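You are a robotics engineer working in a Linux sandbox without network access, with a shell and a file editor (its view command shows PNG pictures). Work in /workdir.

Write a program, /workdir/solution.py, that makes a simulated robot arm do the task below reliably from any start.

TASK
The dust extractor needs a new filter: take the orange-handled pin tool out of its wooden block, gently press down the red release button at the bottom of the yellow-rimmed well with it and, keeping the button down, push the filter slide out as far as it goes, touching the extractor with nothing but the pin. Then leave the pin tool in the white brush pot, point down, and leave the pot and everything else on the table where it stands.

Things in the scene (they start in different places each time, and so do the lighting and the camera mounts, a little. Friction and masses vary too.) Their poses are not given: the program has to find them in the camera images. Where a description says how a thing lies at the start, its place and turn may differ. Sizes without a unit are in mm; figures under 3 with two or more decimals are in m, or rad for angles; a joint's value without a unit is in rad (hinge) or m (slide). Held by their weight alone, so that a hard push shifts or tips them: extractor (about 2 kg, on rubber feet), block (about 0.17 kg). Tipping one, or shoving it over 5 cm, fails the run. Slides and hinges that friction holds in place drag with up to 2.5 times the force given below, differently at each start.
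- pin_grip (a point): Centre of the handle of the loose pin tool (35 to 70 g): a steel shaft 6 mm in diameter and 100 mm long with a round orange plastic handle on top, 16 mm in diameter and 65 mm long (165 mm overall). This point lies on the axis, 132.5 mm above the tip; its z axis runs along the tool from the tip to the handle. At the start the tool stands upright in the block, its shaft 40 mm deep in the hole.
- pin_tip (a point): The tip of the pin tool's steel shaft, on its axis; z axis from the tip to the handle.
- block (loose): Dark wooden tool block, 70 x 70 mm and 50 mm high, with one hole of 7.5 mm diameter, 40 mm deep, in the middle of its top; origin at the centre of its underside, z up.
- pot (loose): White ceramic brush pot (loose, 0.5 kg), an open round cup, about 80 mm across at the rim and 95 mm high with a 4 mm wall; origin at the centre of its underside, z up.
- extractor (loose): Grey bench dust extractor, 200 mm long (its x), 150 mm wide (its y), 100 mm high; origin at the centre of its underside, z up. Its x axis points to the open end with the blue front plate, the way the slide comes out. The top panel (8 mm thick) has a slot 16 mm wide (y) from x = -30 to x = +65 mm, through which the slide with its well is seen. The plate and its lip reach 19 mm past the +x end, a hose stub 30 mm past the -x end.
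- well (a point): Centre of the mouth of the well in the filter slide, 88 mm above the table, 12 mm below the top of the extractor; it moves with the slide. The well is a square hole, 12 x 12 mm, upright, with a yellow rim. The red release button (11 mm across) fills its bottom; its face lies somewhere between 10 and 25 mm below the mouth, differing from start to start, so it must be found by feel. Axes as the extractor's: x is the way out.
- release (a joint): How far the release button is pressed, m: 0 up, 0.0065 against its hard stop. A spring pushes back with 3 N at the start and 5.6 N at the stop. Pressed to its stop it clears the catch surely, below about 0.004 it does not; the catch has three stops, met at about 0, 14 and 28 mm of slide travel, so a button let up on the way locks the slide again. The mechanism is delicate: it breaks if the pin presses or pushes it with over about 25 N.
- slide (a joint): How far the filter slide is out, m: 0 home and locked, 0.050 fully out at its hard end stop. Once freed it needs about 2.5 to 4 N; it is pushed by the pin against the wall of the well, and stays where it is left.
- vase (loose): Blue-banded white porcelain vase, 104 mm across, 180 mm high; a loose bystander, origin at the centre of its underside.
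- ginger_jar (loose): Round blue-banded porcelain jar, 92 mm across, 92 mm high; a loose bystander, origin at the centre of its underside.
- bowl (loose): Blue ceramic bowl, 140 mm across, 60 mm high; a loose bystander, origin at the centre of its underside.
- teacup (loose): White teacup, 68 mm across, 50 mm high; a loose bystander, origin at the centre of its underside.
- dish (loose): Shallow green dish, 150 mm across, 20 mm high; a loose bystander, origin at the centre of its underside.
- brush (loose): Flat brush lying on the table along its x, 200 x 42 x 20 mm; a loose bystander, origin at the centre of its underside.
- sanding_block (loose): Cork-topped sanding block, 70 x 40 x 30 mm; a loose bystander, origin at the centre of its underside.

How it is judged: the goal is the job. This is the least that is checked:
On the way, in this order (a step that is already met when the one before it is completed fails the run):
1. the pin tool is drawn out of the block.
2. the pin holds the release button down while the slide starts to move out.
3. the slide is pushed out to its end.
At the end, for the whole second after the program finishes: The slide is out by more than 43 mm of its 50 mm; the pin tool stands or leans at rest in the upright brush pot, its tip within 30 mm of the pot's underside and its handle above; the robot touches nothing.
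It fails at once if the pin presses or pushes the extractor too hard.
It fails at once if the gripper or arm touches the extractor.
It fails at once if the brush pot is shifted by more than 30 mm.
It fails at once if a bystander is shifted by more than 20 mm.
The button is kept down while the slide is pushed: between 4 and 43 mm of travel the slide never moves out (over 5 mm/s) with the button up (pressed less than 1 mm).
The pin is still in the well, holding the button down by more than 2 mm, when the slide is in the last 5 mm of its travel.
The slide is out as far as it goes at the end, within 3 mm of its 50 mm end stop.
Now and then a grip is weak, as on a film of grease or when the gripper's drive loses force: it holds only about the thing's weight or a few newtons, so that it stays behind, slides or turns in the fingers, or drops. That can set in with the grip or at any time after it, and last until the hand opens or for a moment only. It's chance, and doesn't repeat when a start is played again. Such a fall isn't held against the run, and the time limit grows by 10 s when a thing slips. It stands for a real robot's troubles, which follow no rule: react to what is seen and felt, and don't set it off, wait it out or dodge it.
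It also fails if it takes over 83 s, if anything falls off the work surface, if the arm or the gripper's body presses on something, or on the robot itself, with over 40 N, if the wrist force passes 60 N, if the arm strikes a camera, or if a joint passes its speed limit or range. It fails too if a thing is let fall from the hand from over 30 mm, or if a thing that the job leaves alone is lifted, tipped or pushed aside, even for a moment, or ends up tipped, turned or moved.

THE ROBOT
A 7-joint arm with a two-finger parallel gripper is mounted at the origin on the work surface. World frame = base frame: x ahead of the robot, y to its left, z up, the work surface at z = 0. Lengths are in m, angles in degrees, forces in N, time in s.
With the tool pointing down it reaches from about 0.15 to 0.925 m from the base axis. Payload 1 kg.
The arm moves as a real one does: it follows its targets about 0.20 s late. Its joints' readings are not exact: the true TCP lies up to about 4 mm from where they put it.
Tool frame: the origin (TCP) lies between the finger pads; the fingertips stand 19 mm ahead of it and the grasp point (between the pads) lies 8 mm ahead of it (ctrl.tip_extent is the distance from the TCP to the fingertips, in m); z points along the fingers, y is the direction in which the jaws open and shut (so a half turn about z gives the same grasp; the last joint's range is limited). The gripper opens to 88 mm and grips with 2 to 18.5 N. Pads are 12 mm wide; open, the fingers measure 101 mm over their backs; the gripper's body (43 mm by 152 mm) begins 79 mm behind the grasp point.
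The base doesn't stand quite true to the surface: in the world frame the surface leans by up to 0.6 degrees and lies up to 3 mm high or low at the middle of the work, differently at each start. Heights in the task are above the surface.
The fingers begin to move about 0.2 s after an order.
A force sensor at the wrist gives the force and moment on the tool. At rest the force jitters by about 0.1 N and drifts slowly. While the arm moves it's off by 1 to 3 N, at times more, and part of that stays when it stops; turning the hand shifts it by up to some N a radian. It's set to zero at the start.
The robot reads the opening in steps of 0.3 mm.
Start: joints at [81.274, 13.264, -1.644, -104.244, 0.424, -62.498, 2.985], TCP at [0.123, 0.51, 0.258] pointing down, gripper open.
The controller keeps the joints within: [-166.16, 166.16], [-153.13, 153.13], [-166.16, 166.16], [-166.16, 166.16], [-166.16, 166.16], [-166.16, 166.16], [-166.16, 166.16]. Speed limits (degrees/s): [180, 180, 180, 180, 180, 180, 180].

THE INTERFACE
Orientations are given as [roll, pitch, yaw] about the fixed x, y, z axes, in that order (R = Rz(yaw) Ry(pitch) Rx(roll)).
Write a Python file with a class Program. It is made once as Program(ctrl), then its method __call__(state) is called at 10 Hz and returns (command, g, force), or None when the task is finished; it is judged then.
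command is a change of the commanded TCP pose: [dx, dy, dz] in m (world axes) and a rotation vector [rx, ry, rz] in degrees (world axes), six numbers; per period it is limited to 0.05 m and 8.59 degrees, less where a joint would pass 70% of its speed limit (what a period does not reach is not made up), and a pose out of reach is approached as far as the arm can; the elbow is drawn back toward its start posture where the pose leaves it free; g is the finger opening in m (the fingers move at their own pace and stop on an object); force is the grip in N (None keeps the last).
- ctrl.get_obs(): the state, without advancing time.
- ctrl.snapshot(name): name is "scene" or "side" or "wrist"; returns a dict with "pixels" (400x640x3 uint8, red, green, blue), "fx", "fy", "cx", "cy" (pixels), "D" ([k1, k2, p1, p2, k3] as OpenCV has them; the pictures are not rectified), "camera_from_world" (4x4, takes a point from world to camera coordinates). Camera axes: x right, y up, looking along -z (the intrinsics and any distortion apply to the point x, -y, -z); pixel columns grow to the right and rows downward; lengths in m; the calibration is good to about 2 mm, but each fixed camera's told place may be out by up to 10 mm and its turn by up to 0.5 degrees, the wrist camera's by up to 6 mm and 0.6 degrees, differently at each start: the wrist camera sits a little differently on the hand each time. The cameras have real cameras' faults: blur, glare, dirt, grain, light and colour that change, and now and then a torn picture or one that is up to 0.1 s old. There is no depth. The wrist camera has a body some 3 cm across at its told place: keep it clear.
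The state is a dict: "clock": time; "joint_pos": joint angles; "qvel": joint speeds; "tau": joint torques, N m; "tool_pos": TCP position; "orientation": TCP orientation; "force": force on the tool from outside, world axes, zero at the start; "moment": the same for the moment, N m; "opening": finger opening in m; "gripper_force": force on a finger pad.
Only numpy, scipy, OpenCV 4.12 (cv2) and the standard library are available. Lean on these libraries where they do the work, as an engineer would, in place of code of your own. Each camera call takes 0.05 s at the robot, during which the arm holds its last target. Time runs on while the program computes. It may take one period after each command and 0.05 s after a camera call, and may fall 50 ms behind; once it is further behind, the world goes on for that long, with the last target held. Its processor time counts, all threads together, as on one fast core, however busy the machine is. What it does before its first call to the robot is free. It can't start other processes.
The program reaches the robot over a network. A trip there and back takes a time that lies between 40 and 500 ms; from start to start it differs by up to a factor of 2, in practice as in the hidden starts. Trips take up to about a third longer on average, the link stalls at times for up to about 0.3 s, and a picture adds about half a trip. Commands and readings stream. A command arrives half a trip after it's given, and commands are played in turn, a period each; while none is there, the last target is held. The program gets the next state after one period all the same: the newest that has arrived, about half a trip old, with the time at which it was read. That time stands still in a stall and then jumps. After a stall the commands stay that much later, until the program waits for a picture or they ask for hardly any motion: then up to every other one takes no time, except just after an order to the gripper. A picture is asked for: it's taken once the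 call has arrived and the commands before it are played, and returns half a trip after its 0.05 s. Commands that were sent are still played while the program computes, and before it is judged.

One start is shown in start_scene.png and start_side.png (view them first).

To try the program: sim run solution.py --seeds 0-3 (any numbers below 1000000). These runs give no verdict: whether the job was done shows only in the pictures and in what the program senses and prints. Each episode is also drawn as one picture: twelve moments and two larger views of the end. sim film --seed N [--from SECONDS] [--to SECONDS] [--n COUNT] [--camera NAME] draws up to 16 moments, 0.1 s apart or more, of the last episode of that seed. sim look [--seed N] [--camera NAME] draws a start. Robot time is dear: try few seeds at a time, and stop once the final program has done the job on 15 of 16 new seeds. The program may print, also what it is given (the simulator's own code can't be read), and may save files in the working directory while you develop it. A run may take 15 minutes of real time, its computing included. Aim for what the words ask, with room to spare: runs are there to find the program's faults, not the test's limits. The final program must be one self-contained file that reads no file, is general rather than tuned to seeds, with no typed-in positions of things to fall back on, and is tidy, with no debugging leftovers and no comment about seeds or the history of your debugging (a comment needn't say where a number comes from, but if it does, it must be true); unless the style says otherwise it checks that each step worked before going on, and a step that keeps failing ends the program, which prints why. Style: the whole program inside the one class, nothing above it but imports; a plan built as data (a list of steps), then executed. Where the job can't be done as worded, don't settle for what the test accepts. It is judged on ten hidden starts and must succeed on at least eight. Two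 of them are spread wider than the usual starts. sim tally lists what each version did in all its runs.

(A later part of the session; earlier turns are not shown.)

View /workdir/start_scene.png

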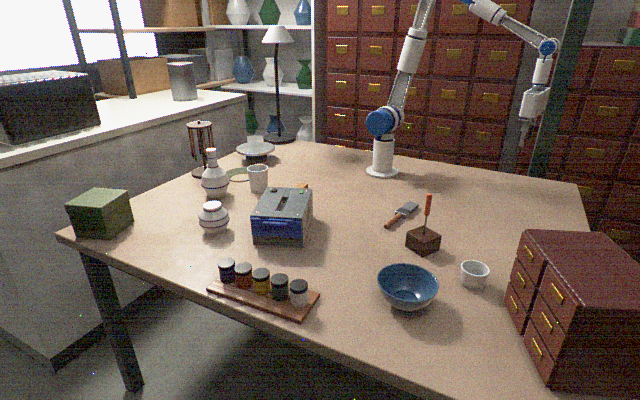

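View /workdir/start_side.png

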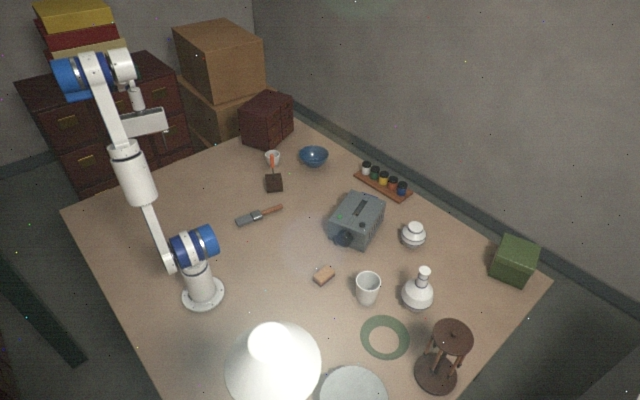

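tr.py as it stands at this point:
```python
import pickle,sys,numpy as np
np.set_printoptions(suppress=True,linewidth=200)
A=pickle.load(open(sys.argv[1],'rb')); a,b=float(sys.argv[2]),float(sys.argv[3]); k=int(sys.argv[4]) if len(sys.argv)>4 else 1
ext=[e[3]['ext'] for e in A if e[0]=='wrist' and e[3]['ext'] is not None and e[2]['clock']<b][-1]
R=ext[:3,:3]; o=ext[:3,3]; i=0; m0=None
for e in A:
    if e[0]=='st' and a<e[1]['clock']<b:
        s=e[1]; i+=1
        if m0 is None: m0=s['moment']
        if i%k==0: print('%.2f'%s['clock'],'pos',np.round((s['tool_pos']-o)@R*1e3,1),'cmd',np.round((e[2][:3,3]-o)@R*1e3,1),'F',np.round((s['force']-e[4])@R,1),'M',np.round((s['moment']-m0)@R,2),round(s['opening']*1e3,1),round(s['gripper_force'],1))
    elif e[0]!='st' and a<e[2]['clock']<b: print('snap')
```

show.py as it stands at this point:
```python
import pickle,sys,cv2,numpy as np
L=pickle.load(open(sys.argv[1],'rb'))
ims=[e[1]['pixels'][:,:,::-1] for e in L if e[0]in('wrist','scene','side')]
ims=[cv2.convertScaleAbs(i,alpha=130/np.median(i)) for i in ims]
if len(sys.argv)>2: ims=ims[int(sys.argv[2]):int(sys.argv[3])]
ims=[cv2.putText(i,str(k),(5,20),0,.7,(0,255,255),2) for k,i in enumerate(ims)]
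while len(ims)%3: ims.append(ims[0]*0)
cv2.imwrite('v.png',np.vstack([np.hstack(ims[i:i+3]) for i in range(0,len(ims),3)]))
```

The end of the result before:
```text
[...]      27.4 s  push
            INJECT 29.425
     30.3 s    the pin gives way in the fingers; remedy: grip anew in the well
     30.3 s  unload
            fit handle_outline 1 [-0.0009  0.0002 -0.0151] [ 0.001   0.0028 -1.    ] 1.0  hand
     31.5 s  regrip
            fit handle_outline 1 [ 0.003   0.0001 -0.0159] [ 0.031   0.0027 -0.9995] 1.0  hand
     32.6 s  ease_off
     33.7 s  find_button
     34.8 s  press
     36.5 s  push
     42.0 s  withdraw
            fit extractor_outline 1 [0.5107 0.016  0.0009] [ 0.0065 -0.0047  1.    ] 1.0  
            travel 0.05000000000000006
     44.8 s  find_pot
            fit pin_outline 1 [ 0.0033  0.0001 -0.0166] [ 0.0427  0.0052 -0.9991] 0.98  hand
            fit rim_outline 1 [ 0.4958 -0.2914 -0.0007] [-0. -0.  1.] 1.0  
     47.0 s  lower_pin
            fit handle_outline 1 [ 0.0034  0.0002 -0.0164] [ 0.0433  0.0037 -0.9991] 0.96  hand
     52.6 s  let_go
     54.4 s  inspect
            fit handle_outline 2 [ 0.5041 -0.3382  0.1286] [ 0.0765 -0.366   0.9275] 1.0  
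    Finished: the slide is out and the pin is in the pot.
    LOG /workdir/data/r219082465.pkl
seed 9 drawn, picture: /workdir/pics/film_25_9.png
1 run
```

```bash
cd /workdir; python3 tr.py data/r219082465.pkl 12.5 15.3; python3 tr.py data/r219291622.pkl 15.6 18; python3 tr.py data/r218894358.pkl 26 34; python3 show.py data/r218894358.pkl 10 19; sim film --seed 8 --from 31.6 --to 33.8 --n 12 --camera wrist
```

View /workdir/v.png

View /workdir/pics/part_2_8.png

```text
snap
snap
picture: /workdir/pics/part_2_8.png
Traceback (most recent call last):
  File "/workdir/tr.py", line 10, in <module>
    if i%k==0: print('%.2f'%s['clock'],'pos',np.round((s['tool_pos']-o)@R*1e3,1),'cmd',np.round((e[2][:3,3]-o)@R*1e3,1),'F',np.round((s['force']-e[4])@R,1),'M',np.round((s['moment']-m0)@R,2),round(s['opening']*1e3,1),round(s['gripper_force'],1))
                                                                                                                                      ~~~~~~~~~~^~~~~
ValueError: operands could not be broadcast together with shapes (3,) (6,) 
Traceback (most recent call last):
  File "/workdir/tr.py", line 10, in <module>
    if i%k==0: print('%.2f'%s['clock'],'pos',np.round((s['tool_pos']-o)@R*1e3,1),'cmd',np.round((e[2][:3,3]-o)@R*1e3,1),'F',np.round((s['force']-e[4])@R,1),'M',np.round((s['moment']-m0)@R,2),round(s['opening']*1e3,1),round(s['gripper_force'],1))
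                                                                                                                                      ~~~~~~~~~~^~~~~
ValueError: operands could not be broadcast together with shapes (3,) (6,) 
Traceback (most recent call last):
  File "/workdir/tr.py", line 10, in <module>
    if i%k==0: print('%.2f'%s['clock'],'pos',np.round((s['tool_pos']-o)@R*1e3,1),'cmd',np.round((e[2][:3,3]-o)@R*1e3,1),'F',np.round((s['force']-e[4])@R,1),'M',np.round((s['moment']-m0)@R,2),round(s['opening']*1e3,1),round(s['gripper_force'],1))
                                                                                                                                      ~~~~~~~~~~^~~~~
ValueError: operands could not be broadcast together with shapes (3,) (6,)
```

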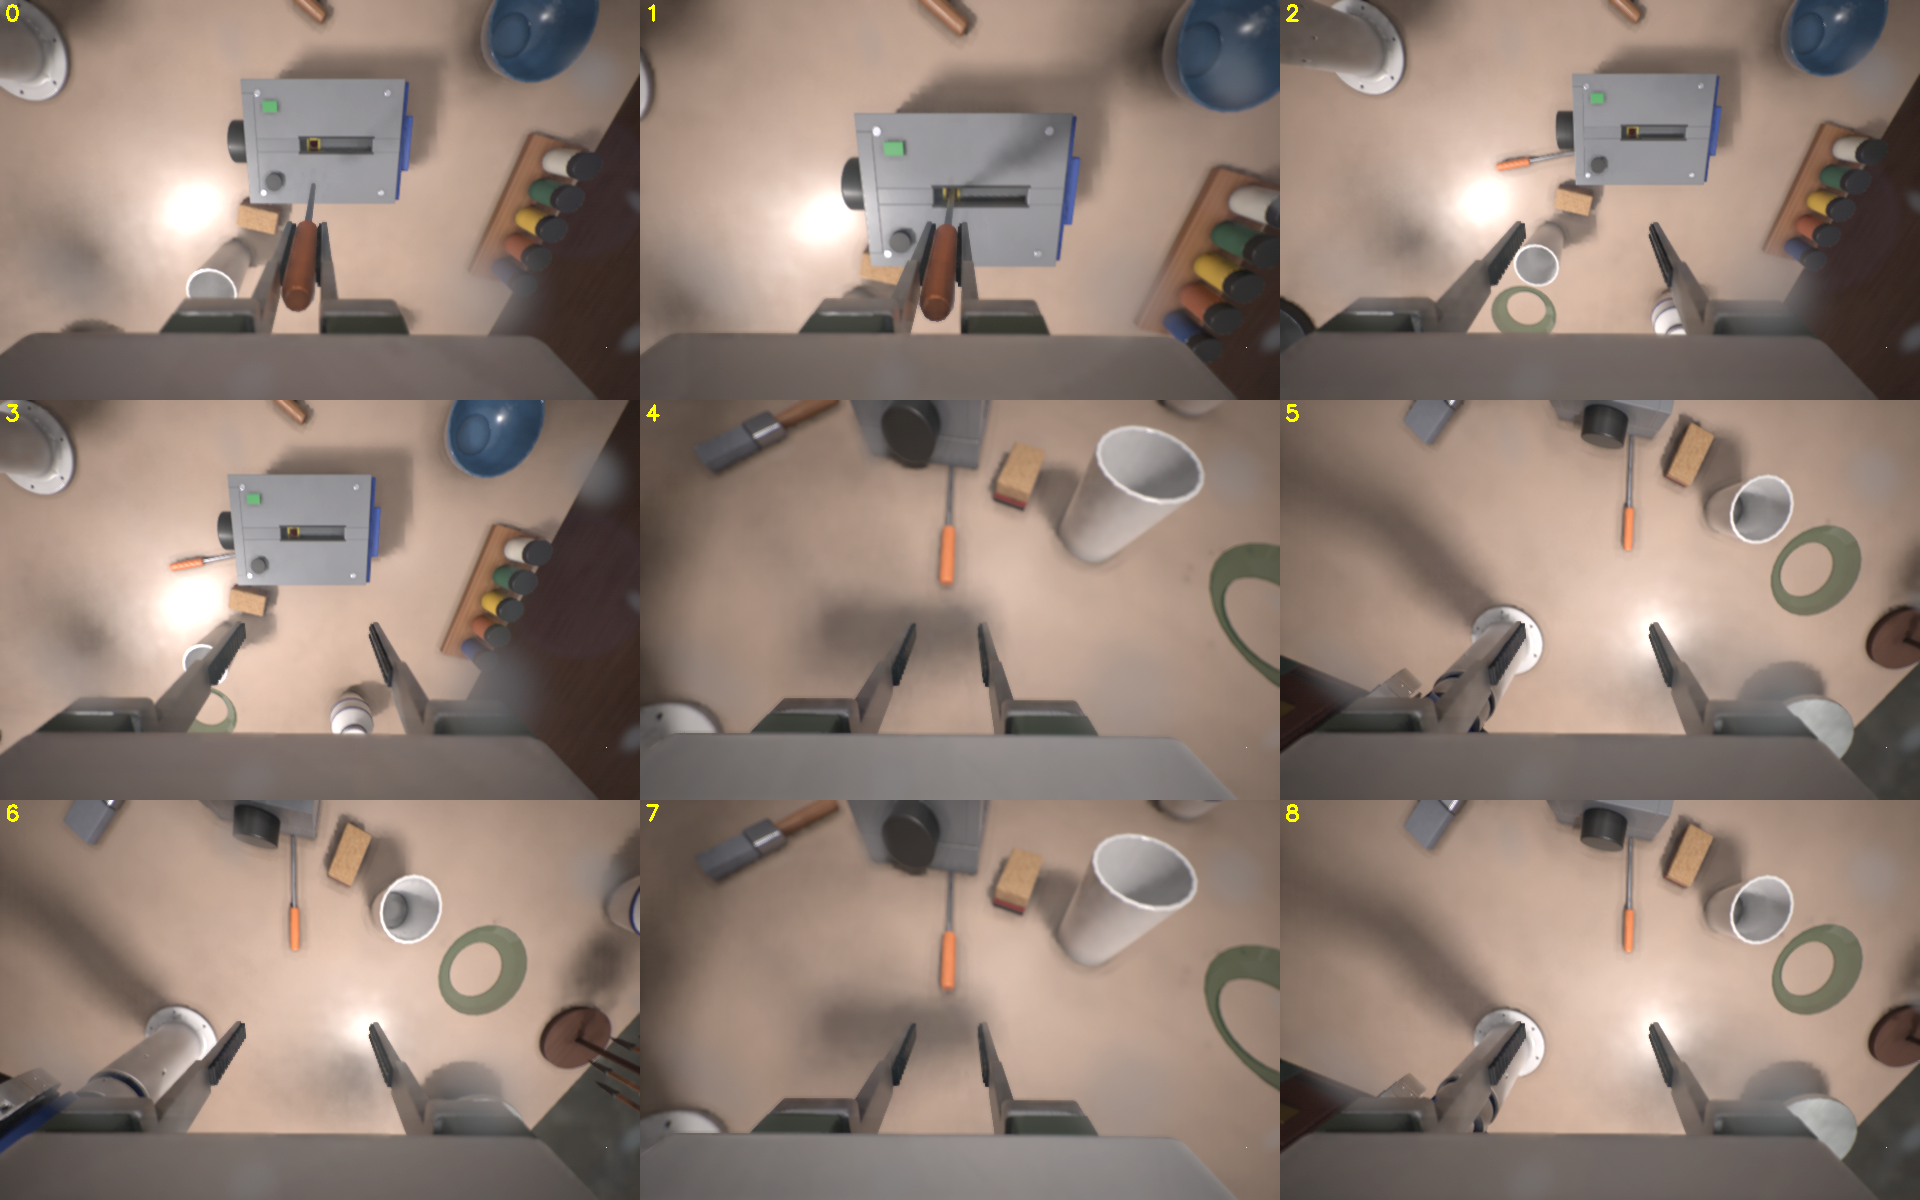

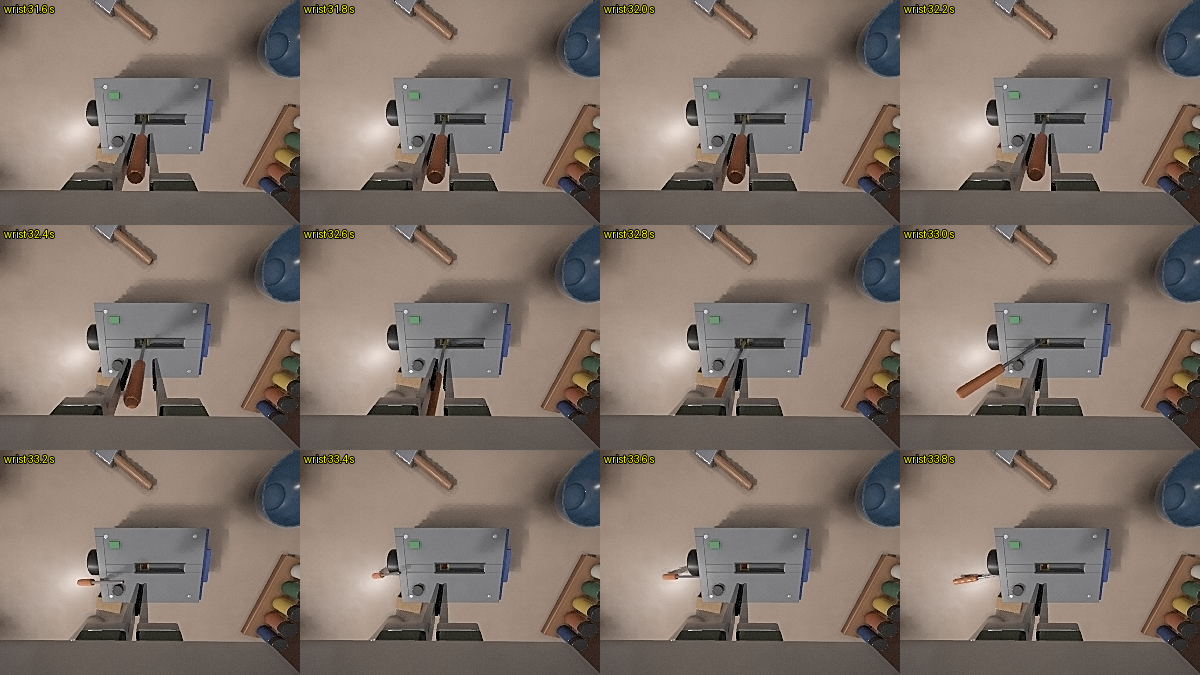

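```bash
cd /workdir; sed -i "s/(s\['force'\]-e\[4\])/(s['force']-e[4][:3])/" tr.py; python3 tr.py data/r219082465.pkl 12.5 15.3; python3 tr.py data/r219291622.pkl 15.6 18; python3 tr.py data/r218894358.pkl 26 33.4;  python3 tr.py data/r219082465.pkl 29 33; python3 tr.py data/r219291622.pkl 33 40 2
```

```text
snap
12.53 pos [106.9 258.5 127.8] cmd [106.7 258.4 127. ] F [ 0.4  1.6 -0.1] M [0. 0. 0.] 44.1 0.0
12.88 pos [106.1 258.3 126.7] cmd [106.7 258.4 127. ] F [0.4 1.6 0. ] M [ 0. -0.  0.] 44.1 0.0
12.99 pos [106.1 258.3 126.6] cmd [106.7 258.4 127. ] F [0.4 1.5 0. ] M [-0.    0.01  0.  ] 44.1 0.0
13.08 pos [106.4 258.4 126.8] cmd [106.7 258.4 127. ] F [ 0.5  1.7 -0. ] M [0.01 0.   0.  ] 44.1 0.0
13.18 pos [106.6 258.4 127. ] cmd [106.7 258.4 127. ] F [ 0.5  1.5 -0. ] M [-0.01 -0.01  0.  ] 33.7 0.0
13.28 pos [106.7 258.4 127. ] cmd [106.7 258.4 127. ] F [ 0.4  1.5 -0.2] M [0. 0. 0.] 17.7 0.0
snap
13.38 pos [106.7 258.4 127. ] cmd [106.7 258.4 127. ] F [ 0.3  1.5 -0.2] M [-0.   -0.01 -0.01] 15.5 18.5
13.70 pos [106.8 258.4 127. ] cmd [106.7 258.4 127. ] F [ 0.3  1.6 -0.3] M [-0.01  0.03 -0.  ] 15.8 1.5
13.82 pos [106.8 258.5 127. ] cmd [106.7 258.4 127. ] F [ 0.2  1.6 -0.3] M [ 0.01  0.03 -0.01] 15.8 1.4
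13.92 pos [106.8 258.5 127. ] cmd [106.7 258.4 127. ] F [ 0.3  1.3 -0.3] M [ 0.    0.02 -0.  ] 15.8 1.4
14.02 pos [106.9 258.4 127.1] cmd [106.7 258.4 127. ] F [ 0.3  1.6 -0.1] M [ 0.   -0.01 -0.  ] 19.9 0.0
14.12 pos [106.9 258.4 127.2] cmd [106.7 258.4 127. ] F [ 0.3  1.6 -0.3] M [0.01 0.   0.  ] 26.9 0.0
14.22 pos [106.9 258.4 127.1] cmd [106.7 258.4 127. ] F [ 0.4  1.6 -0.2] M [-0.   -0.    0.01] 28.0 0.0
14.32 pos [106.9 258.5 127.1] cmd [106.7 258.4 127. ] F [ 0.4  1.6 -0.2] M [0. 0. 0.] 23.9 0.0
14.41 pos [106.9 258.5 127.1] cmd [106.7 258.4 127. ] F [ 0.5  1.5 -0.2] M [-0.   -0.01 -0.  ] 15.5 18.5
snap
14.53 pos [106.9 258.5 127.1] cmd [106.7 258.4 127.7] F [ 0.4  1.5 -0.2] M [-0.   -0.01 -0.01] 15.5 18.5
14.88 pos [106.9 258.5 127.1] cmd [106.7 258.4 129.8] F [ 0.3  1.6 -0. ] M [-0.   -0.01 -0.  ] 15.5 18.5
14.97 pos [106.9 258.5 127.1] cmd [106.7 258.4 133.2] F [ 0.5  1.5 -0.2] M [-0.   -0.01  0.  ] 15.5 18.5
15.08 pos [106.7 258.5 127.2] cmd [106.7 258.5 138. ] F [ 0.5  1.7 -0.9] M [-0.    0.01 -0.  ] 15.5 18.5
15.18 pos [106.5 258.4 127.5] cmd [106.7 258.5 142.9] F [ 0.7  1.5 -0.7] M [-0.01 -0.01  0.01] 15.5 18.5
15.28 pos [106.4 258.4 129.2] cmd [106.7 258.5 146.3] F [ 0.7  1.6 -1.1] M [-0.    0.   -0.01] 15.5 18.5
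snap
15.91 pos [  14.1 -441.3  128.7] cmd [  14.2 -441.3  129.5] F [ 5.   0.3 -0.1] M [0. 0. 0.] 44.1 0.0
16.01 pos [  14.1 -441.4  128.7] cmd [  14.2 -441.3  129.5] F [ 5.   0.4 -0. ] M [-0.01 -0.    0.  ] 44.1 0.0
16.12 pos [  14.2 -441.4  129. ] cmd [  14.2 -441.3  129.5] F [ 4.9  0.4 -0.1] M [-0.   -0.01 -0.  ] 44.1 0.0
16.21 pos [  14.2 -441.3  129.3] cmd [  14.2 -441.3  129.5] F [ 5.   0.4 -0.1] M [ 0. -0.  0.] 35.1 0.0
16.30 pos [  14.2 -441.3  129.4] cmd [  14.2 -441.3  129.5] F [ 4.9  0.5 -0.2] M [-0.01 -0.01  0.  ] 19.3 0.0
snap
16.38 pos [  14.3 -441.3  129.4] cmd [  14.2 -441.3  129.5] F [ 5.   0.4 -0.3] M [-0.01 -0.02 -0.01] 15.5 18.5
16.75 pos [  14.1 -441.3  129.5] cmd [  14.2 -441.3  129.5] F [ 5.   0.4 -0.5] M [-0.   -0.01 -0.  ] 15.8 4.5
16.87 pos [  14.2 -441.4  129.5] cmd [  14.2 -441.3  129.5] F [ 4.8  0.5 -0.4] M [ 0.01 -0.   -0.  ] 15.8 4.5
16.97 pos [  14.2 -441.4  129.5] cmd [  14.2 -441.3  129.5] F [ 4.9  0.4 -0.4] M [-0.01  0.01 -0.  ] 15.8 4.5
17.05 pos [  14.3 -441.4  129.6] cmd [  14.2 -441.3  129.5] F [ 4.7  0.6 -0.2] M [ 0.01 -0.   -0.01] 20.9 0.0
17.17 pos [  14.3 -441.4  129.7] cmd [  14.2 -441.3  129.5] F [4.8 0.4 0. ] M [-0.   -0.   -0.01] 27.5 0.0
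17.26 pos [  14.3 -441.4  129.6] cmd [  14.2 -441.3  129.5] F [ 4.8  0.4 -0.1] M [-0.   -0.01 -0.  ] 28.0 0.0
17.36 pos [  14.3 -441.4  129.6] cmd [  14.2 -441.3  129.5] F [ 4.8  0.4 -0.1] M [ 0.   -0.01 -0.01] 23.9 0.0
17.46 pos [  14.3 -441.4  129.6] cmd [  14.2 -441.3  129.5] F [ 4.9  0.4 -0.2] M [-0.   -0.02 -0.01] 15.5 18.5
snap
17.57 pos [  14.3 -441.3  129.6] cmd [  14.2 -441.3  130.2] F [ 4.9  0.6 -0.2] M [-0.01 -0.    0.  ] 15.5 18.5
17.93 pos [  14.3 -441.3  129.6] cmd [  14.2 -441.3  132.3] F [ 4.9  0.4 -0.1] M [-0.01 -0.03  0.  ] 15.5 18.5
26.01 pos [-11.9  -1.5 200.7] cmd [-12.   -1.4 193.7] F [ 0.1 -0.   0.3] M [0. 0. 0.] 16.0 18.5
26.06 pos [-11.9  -1.5 200.1] cmd [-12.   -1.4 193.1] F [ 0.  -0.   0.4] M [ 0.  0. -0.] 16.0 18.5
26.06 pos [-11.9  -1.5 200.1] cmd [-12.   -1.4 193.1] F [ 0.  -0.   0.4] M [ 0.  0. -0.] 16.0 18.5
26.29 pos [-12.   -1.5 197.5] cmd [-12.   -1.4 192. ] F [ 0.  -0.   0.1] M [ 0.    0.01 -0.01] 16.0 18.5
26.39 pos [-12.   -1.5 196.3] cmd [-12.   -1.4 190.8] F [ 0.3 -0.1  0.3] M [-0.01  0.02 -0.  ] 16.0 18.5
26.50 pos [-12.   -1.5 195.1] cmd [-12.   -1.3 189.6] F [0.4 0.2 0.2] M [0. 0. 0.] 16.0 18.5
26.61 pos [-11.6  -1.7 194.7] cmd [-12.   -1.3 188.6] F [-0.1  0.1  2.6] M [0.01 0.07 0.01] 16.0 18.5
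26.69 pos [-11.4  -1.7 194.1] cmd [-12.   -1.3 187.6] F [-0.1  0.1  3.1] M [0.01 0.08 0.  ] 16.0 18.5
26.80 pos [-11.5  -1.7 192.7] cmd [-12.   -1.3 187.2] F [-0.3  0.4  3.4] M [ 0.01  0.07 -0.01] 16.0 18.5
26.88 pos [-11.5  -1.6 191.7] cmd [-12.   -1.3 187.2] F [-0.2  0.2  4.1] M [ 0.02  0.05 -0.01] 16.0 18.5
26.99 pos [-11.5  -1.6 190.5] cmd [-12.   -1.3 187.2] F [-0.2 -0.   4.4] M [ 0.01  0.04 -0.  ] 16.0 18.5
27.11 pos [-11.5  -1.6 189.3] cmd [-12.   -1.3 187.2] F [-0.  -0.3  5. ] M [ 0.    0.04 -0.  ] 16.0 18.5
27.21 pos [-11.6  -1.5 188.5] cmd [-12.   -1.3 187.2] F [ 0.  -0.2  5.1] M [ 0.01  0.03 -0.02] 16.0 18.5
27.31 pos [-11.6  -1.5 188.1] cmd [-12.   -1.3 187. ] F [0.1 0.1 5. ] M [ 0.01  0.02 -0.01] 16.0 18.5
27.40 pos [-11.7  -1.5 187.9] cmd [-12.   -1.3 186.8] F [ 0.1 -0.1  5.1] M [ 0.01  0.01 -0.01] 16.0 18.5
27.51 pos [-11.8  -1.4 187.7] cmd [-12.   -1.3 186.6] F [0.1 0.  5.1] M [ 0.   -0.   -0.01] 16.0 18.5
27.61 pos [-11.8  -1.4 187.7] cmd [-12.   -1.3 186.4] F [ 0.1 -0.   5.1] M [ 0.01  0.   -0.01] 16.0 18.5
27.71 pos [-11.8  -1.4 187.5] cmd [-12.   -1.3 186.2] F [-0.1 -0.1  5.2] M [ 0.    0.01 -0.01] 16.0 18.5
27.81 pos [-11.9  -1.4 187.4] cmd [-12.   -1.3 186. ] F [0.1 0.1 5.2] M [ 0.01  0.01 -0.  ] 16.0 18.5
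27.91 pos [-11.9  -1.3 187.1] cmd [-12.   -1.3 185.8] F [ 0.1 -0.1  5.2] M [ 0.01  0.01 -0.01] 16.0 18.5
27.99 pos [-11.9  -1.3 186.9] cmd [-12.   -1.3 185.6] F [-0.  -0.1  5.2] M [ 0.01  0.01 -0.  ] 16.0 18.5
28.11 pos [-11.9  -1.3 186.7] cmd [-12.   -1.3 185.4] F [ 0.  -0.   5.2] M [0.   0.01 0.  ] 16.0 18.5
28.21 pos [-11.9  -1.3 186.5] cmd [-12.   -1.3 185.2] F [ 0.  -0.1  5.6] M [ 0.01  0.02 -0.  ] 16.0 18.5
28.30 pos [-11.9  -1.3 186.3] cmd [-12.   -1.3 185. ] F [-0.  -0.1  5.1] M [ 0.01  0.01 -0.  ] 16.0 18.5
28.40 pos [-12.   -1.3 186.1] cmd [-12.   -1.3 184.8] F [ 0.  -0.   5.2] M [0.01 0.   0.  ] 16.0 18.5
28.48 pos [-11.9  -1.4 186. ] cmd [-12.   -1.3 184.6] F [ 0.  -0.   5.2] M [ 0.01  0.01 -0.01] 16.0 18.5
28.60 pos [-11.9  -1.4 185.8] cmd [-12.   -1.3 184.4] F [-0.  -0.2  5.3] M [ 0.01  0.01 -0.  ] 16.0 18.5
28.70 pos [-12.   -1.4 185.5] cmd [-12.   -1.3 184.2] F [-0.  -0.1  5.1] M [ 0.01  0.01 -0.  ] 16.0 18.5
28.81 pos [-12.   -1.4 185.3] cmd [-12.   -1.3 184. ] F [-0.1 -0.   5.2] M [ 0.01  0.   -0.01] 16.0 18.5
28.89 pos [-11.9  -1.4 185.2] cmd [-12.   -1.3 183.8] F [ 0.1 -0.1  5.3] M [ 0.    0.01 -0.  ] 16.0 18.5
29.01 pos [-11.9  -1.4 184.9] cmd [-12.   -1.3 183.6] F [ 0.1 -0.1  5.2] M [ 0.01  0.   -0.01] 16.0 18.5
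29.10 pos [-12.   -1.4 184.7] cmd [-12.   -1.3 183.4] F [-0.1 -0.   5.1] M [ 0.01  0.   -0.01] 16.0 18.5
29.19 pos [-12.   -1.4 184.5] cmd [-12.   -1.3 183.4] F [-0.   0.   5.3] M [ 0.    0.01 -0.01] 16.0 18.5
29.31 pos [-11.9  -1.4 184.3] cmd [-12.   -1.3 183.4] F [-0.  -0.1  5.3] M [ 0.01  0.   -0.01] 16.0 18.5
29.41 pos [-11.9  -1.4 184.2] cmd [-12.   -1.3 183.4] F [ 0.  -0.1  5.3] M [ 0.01 -0.01 -0.  ] 16.0 18.5
snap
29.51 pos [-12.   -1.4 183.9] cmd [-12.   -1.6 183.6] F [-0.2 -0.1  4.9] M [ 0.    0.01 -0.01] 16.0 18.5
29.93 pos [-12.   -1.4 183.7] cmd [-12.   -1.8 183.7] F [-0.1 -0.2  5. ] M [ 0.02  0.01 -0.  ] 16.0 18.5
30.03 pos [-12.   -1.4 183.7] cmd [-12.   -1.8 184.3] F [-0.1 -0.2  5.1] M [ 0.01  0.01 -0.  ] 16.0 18.5
30.12 pos [-12.   -1.5 183.7] cmd [-12.   -1.8 184.9] F [-0.1 -0.1  5.2] M [ 0.    0.01 -0.02] 16.0 18.5
30.23 pos [-12.3  -1.6 183.7] cmd [-12.   -1.8 185.5] F [-0.  -0.2  5.1] M [0.01 0.01 0.01] 16.0 18.5
30.32 pos [-12.7  -1.7 183.6] cmd [-12.   -1.8 186.1] F [-0.1 -0.1  5.2] M [ 0.01 -0.01  0.  ] 16.0 18.5
30.43 pos [-12.7  -1.7 183.9] cmd [-12.   -1.8 186.7] F [ 0.1 -0.1  5. ] M [ 0.01 -0.    0.  ] 16.0 18.5
30.52 pos [-12.5  -1.8 184.3] cmd [-12.   -1.8 187.3] F [ 0.  -0.   4.6] M [ 0.01  0.01 -0.01] 16.0 18.5
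30.62 pos [-12.3  -1.8 184.7] cmd [-12.   -1.8 187.7] F [ 0.1 -0.2  4.6] M [ 0.01  0.01 -0.  ] 16.0 18.5
30.72 pos [-12.3  -1.8 185.4] cmd [-12.   -1.8 188.3] F [ 0.2 -0.2  4.2] M [0.01 0.02 0.  ] 16.0 18.5
30.83 pos [-12.3  -1.7 186.4] cmd [-12.   -1.8 188.9] F [-0.  -0.1  3.7] M [ 0.01  0.02 -0.  ] 16.0 18.5
30.92 pos [-12.3  -1.7 186.9] cmd [-12.   -1.8 189.5] F [-0.  -0.1  3.6] M [0.   0.02 0.  ] 16.0 18.5
31.02 pos [-12.2  -1.7 187.6] cmd [-12.   -1.8 190.1] F [-0.  -0.2  3.1] M [ 0.01  0.02 -0.01] 16.0 18.5
31.12 pos [-12.2  -1.7 188.2] cmd [-12.   -1.8 190.7] F [-0.1 -0.1  3.2] M [ 0.01  0.04 -0.  ] 16.0 18.5
31.23 pos [-12.2  -1.7 188.9] cmd [-12.   -1.8 191.3] F [-0.2  0.   2.8] M [ 0.01  0.04 -0.  ] 16.0 18.5
31.32 pos [-12.2  -1.8 189.4] cmd [-12.   -1.8 191.9] F [-0.2 -0.3  2.6] M [ 0.01  0.04 -0.01] 16.0 18.5
31.43 pos [-12.2  -1.7 190. ] cmd [-12.   -1.8 190.5] F [-0.1 -0.2  1.1] M [-0.    0.02 -0.01] 16.0 18.5
31.52 pos [-12.5  -1.6 190.2] cmd [-12.   -1.8 190.5] F [ 0.1 -0.  -0.1] M [0.01 0.01 0.  ] 16.0 18.5
31.62 pos [-12.6  -1.6 190.7] cmd [-12.   -1.8 190.5] F [ 0.2  0.  -0.1] M [ 0.    0.01 -0.  ] 16.0 18.5
31.72 pos [-12.2  -1.7 191.2] cmd [-12.   -1.8 190.5] F [0.1 0.1 0. ] M [ 0.    0.01 -0.  ] 16.0 18.5
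31.82 pos [-12.2  -1.8 191.2] cmd [-12.   -1.9 193.4] F [ 0.3 -0.   0. ] M [-0.    0.   -0.01] 16.0 18.5
31.93 pos [-12.1  -1.9 191.2] cmd [-12.   -1.9 195.3] F [ 0.1 -0.1 -0.1] M [0.   0.01 0.  ] 16.0 2.0
32.02 pos [-12.   -1.9 191.2] cmd [-12.   -1.9 195.3] F [ 0.2 -0.  -0.1] M [-0.    0.01 -0.01] 15.2 18.5
32.12 pos [-12.   -2.  191.4] cmd [-12.   -1.9 195.3] F [ 0.  -0.2 -0.3] M [ 0.    0.01 -0.  ] 15.2 18.5
32.23 pos [-11.9  -2.  193. ] cmd [-12.   -1.9 195.3] F [ 0.  -0.2  0.8] M [ 0.    0.01 -0.01] 20.4 0.0
32.31 pos [-11.6  -2.1 194.6] cmd [-12.   -1.9 195.3] F [ 0.1 -0.3  0.6] M [0.01 0.01 0.01] 26.7 0.0
32.42 pos [-11.6  -1.9 195.4] cmd [-12.   -1.9 195.3] F [-0.2 -0.1  0.5] M [0.01 0.   0.  ] 28.0 0.0
32.52 pos [-11.9  -1.8 195.6] cmd [-12.   -1.9 195.3] F [-0.4  0.1  0.5] M [ 0.01  0.02 -0.01] 22.8 0.0
32.63 pos [-11.8  -1.8 195.6] cmd [-12.   -1.9 195.3] F [-0.2 -0.   0.5] M [ 0.01  0.   -0.  ] 5.4 0.0
32.73 pos [-11.9  -1.8 195.6] cmd [-12.   -1.9 195.3] F [-0.1 -0.1  0.7] M [ 0.    0.   -0.01] 0.5 0.0
32.83 pos [-11.9  -1.8 195.6] cmd [-12.   -1.9 195.3] F [-0.2 -0.1  0.6] M [ 0.    0.01 -0.01] 0.5 0.0
32.93 pos [-11.9  -1.8 195.7] cmd [-12.   -1.9 195.3] F [-0.2  0.   0.5] M [ 0.    0.01 -0.01] 0.5 0.0
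33.02 pos [-11.9  -1.8 195.7] cmd [-12.   -1.9 195.3] F [-0.2 -0.1  0.6] M [0.01 0.01 0.  ] 0.5 0.0
33.13 pos [-11.9  -1.9 195.7] cmd [-12.   -1.9 195.3] F [-0.2  0.1  0.6] M [ 0.02  0.01 -0.  ] 0.5 0.0
33.23 pos [-11.9  -2.  195.7] cmd [-12.   -1.9 195.3] F [-0.1 -0.1  0.4] M [ 0.01  0.01 -0.  ] 0.5 0.0
33.33 pos [-11.9  -2.  195.7] cmd [-12.   -1.9 195.3] F [-0.3  0.   0.6] M [ 0.01  0.01 -0.  ] 0.5 0.0
29.02 pos [ -0.7   1.7 179.1] cmd [  7.1   2.2 179. ] F [-3.4  0.4  9.6] M [0. 0. 0.] 15.5 18.5
29.12 pos [  0.7   1.7 179.1] cmd [  8.5   2.2 179. ] F [-3.1  0.2  9.5] M [-0.01  0.   -0.  ] 15.5 18.5
29.23 pos [  2.    1.7 179.1] cmd [  9.9   2.2 179. ] F [-3.2  0.2  9.6] M [-0.    0.   -0.01] 15.5 18.5
29.33 pos [  3.5   1.7 179.1] cmd [ 11.3   2.2 179. ] F [-3.5  0.2  9.3] M [-0.01  0.   -0.  ] 15.5 18.5
29.43 pos [  4.8   1.7 179. ] cmd [ 12.7   2.2 179. ] F [-3.2  0.4  9.4] M [-0.  0.  0.] 15.5 18.5
29.53 pos [  6.3   1.7 179. ] cmd [ 14.1   2.2 179. ] F [-3.4  0.3  9.4] M [-0.01  0.   -0.01] 15.5 18.5
29.62 pos [  7.9   1.9 178.8] cmd [ 12.7   2.2 179. ] F [-0.7 -0.2  4.8] M [-0.04 -0.65  0.  ] 16.3 2.0
29.73 pos [  9.6   2.2 178.2] cmd [  9.8   2.2 179. ] F [-1.4  0.2  4.8] M [-0.06 -0.61  0.  ] 16.9 2.0
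29.82 pos [ 11.1   2.2 178.2] cmd [  6.8   2.2 179. ] F [-1.4 -0.   4. ] M [-0.05 -0.6  -0.  ] 17.4 2.0
29.92 pos [ 12.5   2.2 178.4] cmd [  5.4   2.2 179. ] F [-1.2  0.3  4. ] M [-0.04 -0.61 -0.01] 18.0 2.0
30.03 pos [ 12.6   2.1 178.5] cmd [  5.4   2.2 179. ] F [-1.   0.1  3.9] M [-0.05 -0.61 -0.  ] 18.0 2.0
30.13 pos [ 11.3   2.4 178.5] cmd [  5.4   2.2 179. ] F [-0.9  0.1  3.8] M [-0.06 -0.67  0.  ] 17.4 2.0
30.23 pos [  9.1   3.  178.6] cmd [  5.4   2.2 179. ] F [-0.2  0.1  3.8] M [-0.05 -0.7   0.01] 16.9 2.0
30.32 pos [  7.3   3.4 178.6] cmd [  5.4   2.2 179. ] F [-0.2  0.   3. ] M [-0.05 -0.72 -0.01] 16.3 2.0
30.43 pos [  6.3   3.2 178.7] cmd [  5.4   2.2 179. ] F [-0.4  0.1  2.6] M [-0.04 -0.78  0.  ] 16.0 2.0
30.52 pos [  6.    3.  178.7] cmd [  5.4   2.2 179. ] F [-0.2  0.3  2. ] M [-0.03 -0.83  0.  ] 15.8 2.0
snap
30.62 pos [  5.8   2.8 178.8] cmd [  5.6   2.1 178.9] F [0.1 0.2 1.7] M [-0.05 -0.86  0.  ] 15.8 2.0
30.96 pos [  5.7   2.5 178.9] cmd [  5.8   2.  178.9] F [0.1 0.2 1.7] M [-0.05 -0.87  0.01] 15.8 2.0
31.08 pos [  5.6   2.4 178.9] cmd [  5.8   2.  178.9] F [0.1 0.3 1.7] M [-0.05 -0.87  0.01] 15.8 2.0
31.18 pos [  5.4   2.2 178.9] cmd [  5.8   2.  178.9] F [0.  0.3 1.6] M [-0.04 -0.88  0.  ] 15.8 2.0
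31.27 pos [  5.    1.9 178.8] cmd [  5.8   2.  178.9] F [0.1 0.4 1.7] M [-0.04 -0.91  0.  ] 15.8 2.0
31.38 pos [  4.8   1.6 178.8] cmd [  5.8   2.  178.9] F [0.1 0.3 1.3] M [-0.05 -0.91  0.  ] 15.8 2.0
31.48 pos [  4.8   1.5 179.1] cmd [  5.8   2.  180.8] F [-0.2  0.2  4. ] M [-0.04 -0.84 -0.01] 15.8 2.0
31.57 pos [  5.6   1.2 179.6] cmd [  5.8   2.1 182.1] F [-0.3  0.3  3.4] M [-0.05 -0.78 -0.  ] 15.8 2.0
31.68 pos [  5.6   1.2 179.6] cmd [  5.8   2.1 182.1] F [-0.5  0.2  3.5] M [-0.04 -0.79 -0.  ] 15.5 18.5
31.77 pos [  5.6   1.5 179.9] cmd [  5.8   2.1 182.1] F [-0.5 -0.   3.3] M [-0.13 -0.8  -0.  ] 15.5 18.5
31.88 pos [  5.3   2.1 179.8] cmd [  5.8   2.1 182.1] F [-0.3  0.1  0.2] M [-0.06 -0.86  0.  ] 26.9 0.0
31.97 pos [  5.1   2.3 180.1] cmd [  5.8   2.1 182.1] F [0.  0.1 0.4] M [-0.05 -0.87  0.01] 34.5 0.0
32.08 pos [  5.4   2.3 181. ] cmd [  5.8   2.1 182.1] F [-0.   0.1  0.4] M [-0.06 -0.86  0.  ] 35.9 0.0
32.17 pos [  5.6   2.3 181.5] cmd [  5.8   2.1 182.1] F [0.1 0.3 0.3] M [-0.06 -0.86  0.  ] 25.8 0.0
32.27 pos [  5.8   2.3 181.8] cmd [  5.8   2.1 182.1] F [ 0.1  0.  -0.1] M [-0.06 -0.87  0.  ] 15.5 18.5
snap
32.37 pos [  5.8   2.2 181.8] cmd [  5.8   2.1 182.4] F [-0.1  0.1 -0.3] M [-0.06 -0.86  0.  ] 15.5 18.5
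32.68 pos [  5.7   2.  182. ] cmd [  5.8   2.1 183.4] F [-0.   0.2 -0.2] M [-0.05 -0.86  0.01] 15.5 18.5
32.78 pos [  5.8   2.  182.1] cmd [  5.7   2.1 184.8] F [-0.1  0.  -0.3] M [-0.06 -0.87  0.  ] 15.5 18.5
32.88 pos [  5.9   2.  182.3] cmd [  5.7   2.1 185.8] F [ 0.  -0.  -0.2] M [-0.05 -0.87  0.01] 15.5 18.5
32.99 pos [  5.8   2.  182.9] cmd [  5.7   2.1 186.1] F [-0.1  0.  -0.1] M [-0.04 -0.86  0.  ] 15.5 18.5
33.12 pos [ -70.2 -113.    90.6] cmd [ -60.3 -140.8   85.5] F [4.4 0.6 0.2] M [ 0.01 -0.01 -0.  ] 44.1 0.0
33.33 pos [ -64.5 -128.2   88.3] cmd [ -58.6 -144.9   73.5] F [4.2 1.3 0. ] M [-0.04 -0.02 -0.01] 44.1 0.0
33.52 pos [ -60.1 -139.7   87.2] cmd [ -55.4 -152.6   51.2] F [4.9 0.8 0. ] M [-0.08 -0.02 -0.01] 44.1 0.0
33.73 pos [ -59.1 -140.7   82.3] cmd [ -52.9 -158.7   33.3] F [4.9 1.2 0.2] M [-0.07 -0.01 -0.01] 44.1 0.0
33.92 pos [ -57.4 -146.    65.6] cmd [ -52.  -160.8   27.3] F [ 5.1  1.3 -0.1] M [-0.07  0.   -0.02] 44.1 0.0
34.13 pos [ -54.7 -154.7   43.7] cmd [ -52.  -160.8   27.3] F [5.  0.6 0.5] M [-0.06  0.01 -0.01] 44.1 0.0
34.33 pos [ -52.7 -159.7   31.1] cmd [ -52.  -160.8   27.3] F [4.7 0.9 0.2] M [-0.07  0.   -0.01] 44.1 0.0
snap
34.53 pos [ -52.  -161.7   27.9] cmd [ -50.7 -164.    29.1] F [ 5.   0.7 -0. ] M [-0.06 -0.   -0.  ] 44.1 0.0
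35.09 pos [ -52.2 -160.8   27.3] cmd [ -45.4 -176.6   36. ] F [4.9 0.9 0.1] M [-0.06  0.   -0.01] 44.1 0.0
35.28 pos [ -50.7 -164.3   28.6] cmd [ -45.4 -176.6   36. ] F [ 4.7  1.  -0.3] M [-0.05  0.   -0.  ] 44.1 0.0
35.48 pos [ -46.4 -174.3   34.4] cmd [ -45.4 -176.6   36. ] F [4.9 0.8 0.1] M [-0.08 -0.02 -0.  ] 44.1 0.0
35.68 pos [ -45.5 -176.6   35.7] cmd [ -45.4 -176.6   36. ] F [5.  1.1 0.1] M [-0.06  0.   -0.02] 44.1 0.0
35.88 pos [ -45.3 -177.5   36.2] cmd [ -45.4 -176.6   35.3] F [ 0.  -0.1 -0. ] M [-0.07 -0.   -0.01] 44.1 0.0
36.08 pos [ -45.3 -176.9   36.8] cmd [ -45.4 -176.6   34. ] F [-0.2  0.1  0.1] M [-0.07  0.   -0.01] 44.1 0.0
36.28 pos [ -45.3 -176.6   35.9] cmd [ -45.4 -176.6   32.7] F [-0.4 -0.1  0.1] M [-0.07  0.01 -0.01] 44.1 0.0
36.49 pos [ -45.4 -176.6   34.3] cmd [ -45.4 -176.6   31.3] F [-0.3 -0.2  0.1] M [-0.06  0.   -0.  ] 44.1 0.0
36.66 pos [ -45.5 -176.6   33.1] cmd [ -45.4 -176.6   30. ] F [-0.1 -0.2  0.4] M [-0.06 -0.    0.  ] 44.1 0.0
36.88 pos [ -45.4 -176.6   31.6] cmd [ -45.4 -176.6   28.7] F [-0.3 -0.2  0.3] M [-0.06  0.01 -0.01] 44.1 0.0
37.08 pos [ -45.4 -176.6   30.2] cmd [ -45.4 -176.6   27.3] F [ 0.  -0.2  0.2] M [-0.07  0.   -0.01] 44.1 0.0
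37.27 pos [ -45.4 -176.6   28.9] cmd [ -45.4 -176.6   26. ] F [-0.5 -0.1  0.2] M [-0.06 -0.   -0.  ] 44.1 0.0
37.48 pos [ -45.4 -176.6   27.6] cmd [ -45.4 -176.6   24.7] F [-0.1 -0.2  0.3] M [-0.06  0.   -0.02] 44.1 0.0
37.68 pos [ -45.4 -176.6   26.2] cmd [ -45.4 -176.6   23.3] F [-0.1 -0.1 -0.1] M [-0.07 -0.   -0.01] 44.1 0.0
37.88 pos [ -45.4 -176.6   24.9] cmd [ -45.4 -176.6   22. ] F [-0.2 -0.1  0.1] M [-0.06 -0.   -0.  ] 44.1 0.0
38.08 pos [ -45.4 -176.6   23.6] cmd [ -45.4 -176.6   20.7] F [-0.4 -0.2 -0.1] M [-0.07 -0.01 -0.01] 44.1 0.0
38.27 pos [ -45.4 -176.6   22.3] cmd [ -45.4 -176.6   19.3] F [-0.3 -0.1 -0. ] M [-0.07 -0.   -0.01] 44.1 0.0
38.48 pos [ -45.3 -176.6   21.5] cmd [ -45.4 -176.6   20.6] F [-2.   0.4  4.9] M [-0.22  0.28 -0.09] 44.1 2.5
38.67 pos [ -45.3 -176.6   21.3] cmd [ -45.4 -176.6   22.5] F [-4.5  1.  10.8] M [-0.42  0.65 -0.19] 44.1 5.4
38.85 pos [ -45.3 -176.6   21.4] cmd [ -45.4 -176.6   22.5] F [-4.2  0.6  9.4] M [-0.4   0.57 -0.18] 44.1 4.7
39.06 pos [ -45.3 -176.6   21.6] cmd [ -45.4 -176.6   22.5] F [-1.8  0.2  4.5] M [-0.22  0.23 -0.08] 44.1 2.3
39.28 pos [ -45.4 -176.6   21.7] cmd [ -45.4 -176.6   22.5] F [-0.6 -0.1  1.7] M [-0.13  0.03 -0.02] 44.1 0.8
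39.46 pos [ -45.6 -176.8   21.9] cmd [ -45.4 -176.6   22.5] F [-0.4 -0.1  0.3] M [-0.09  0.03 -0.02] 29.6 0.1
snap
39.95 pos [ -45.6 -176.6   22.4] cmd [ -45.4 -176.6   25.3] F [-0.3  0.  -0.7] M [-0.03  0.01 -0.01] 15.2 18.5
```

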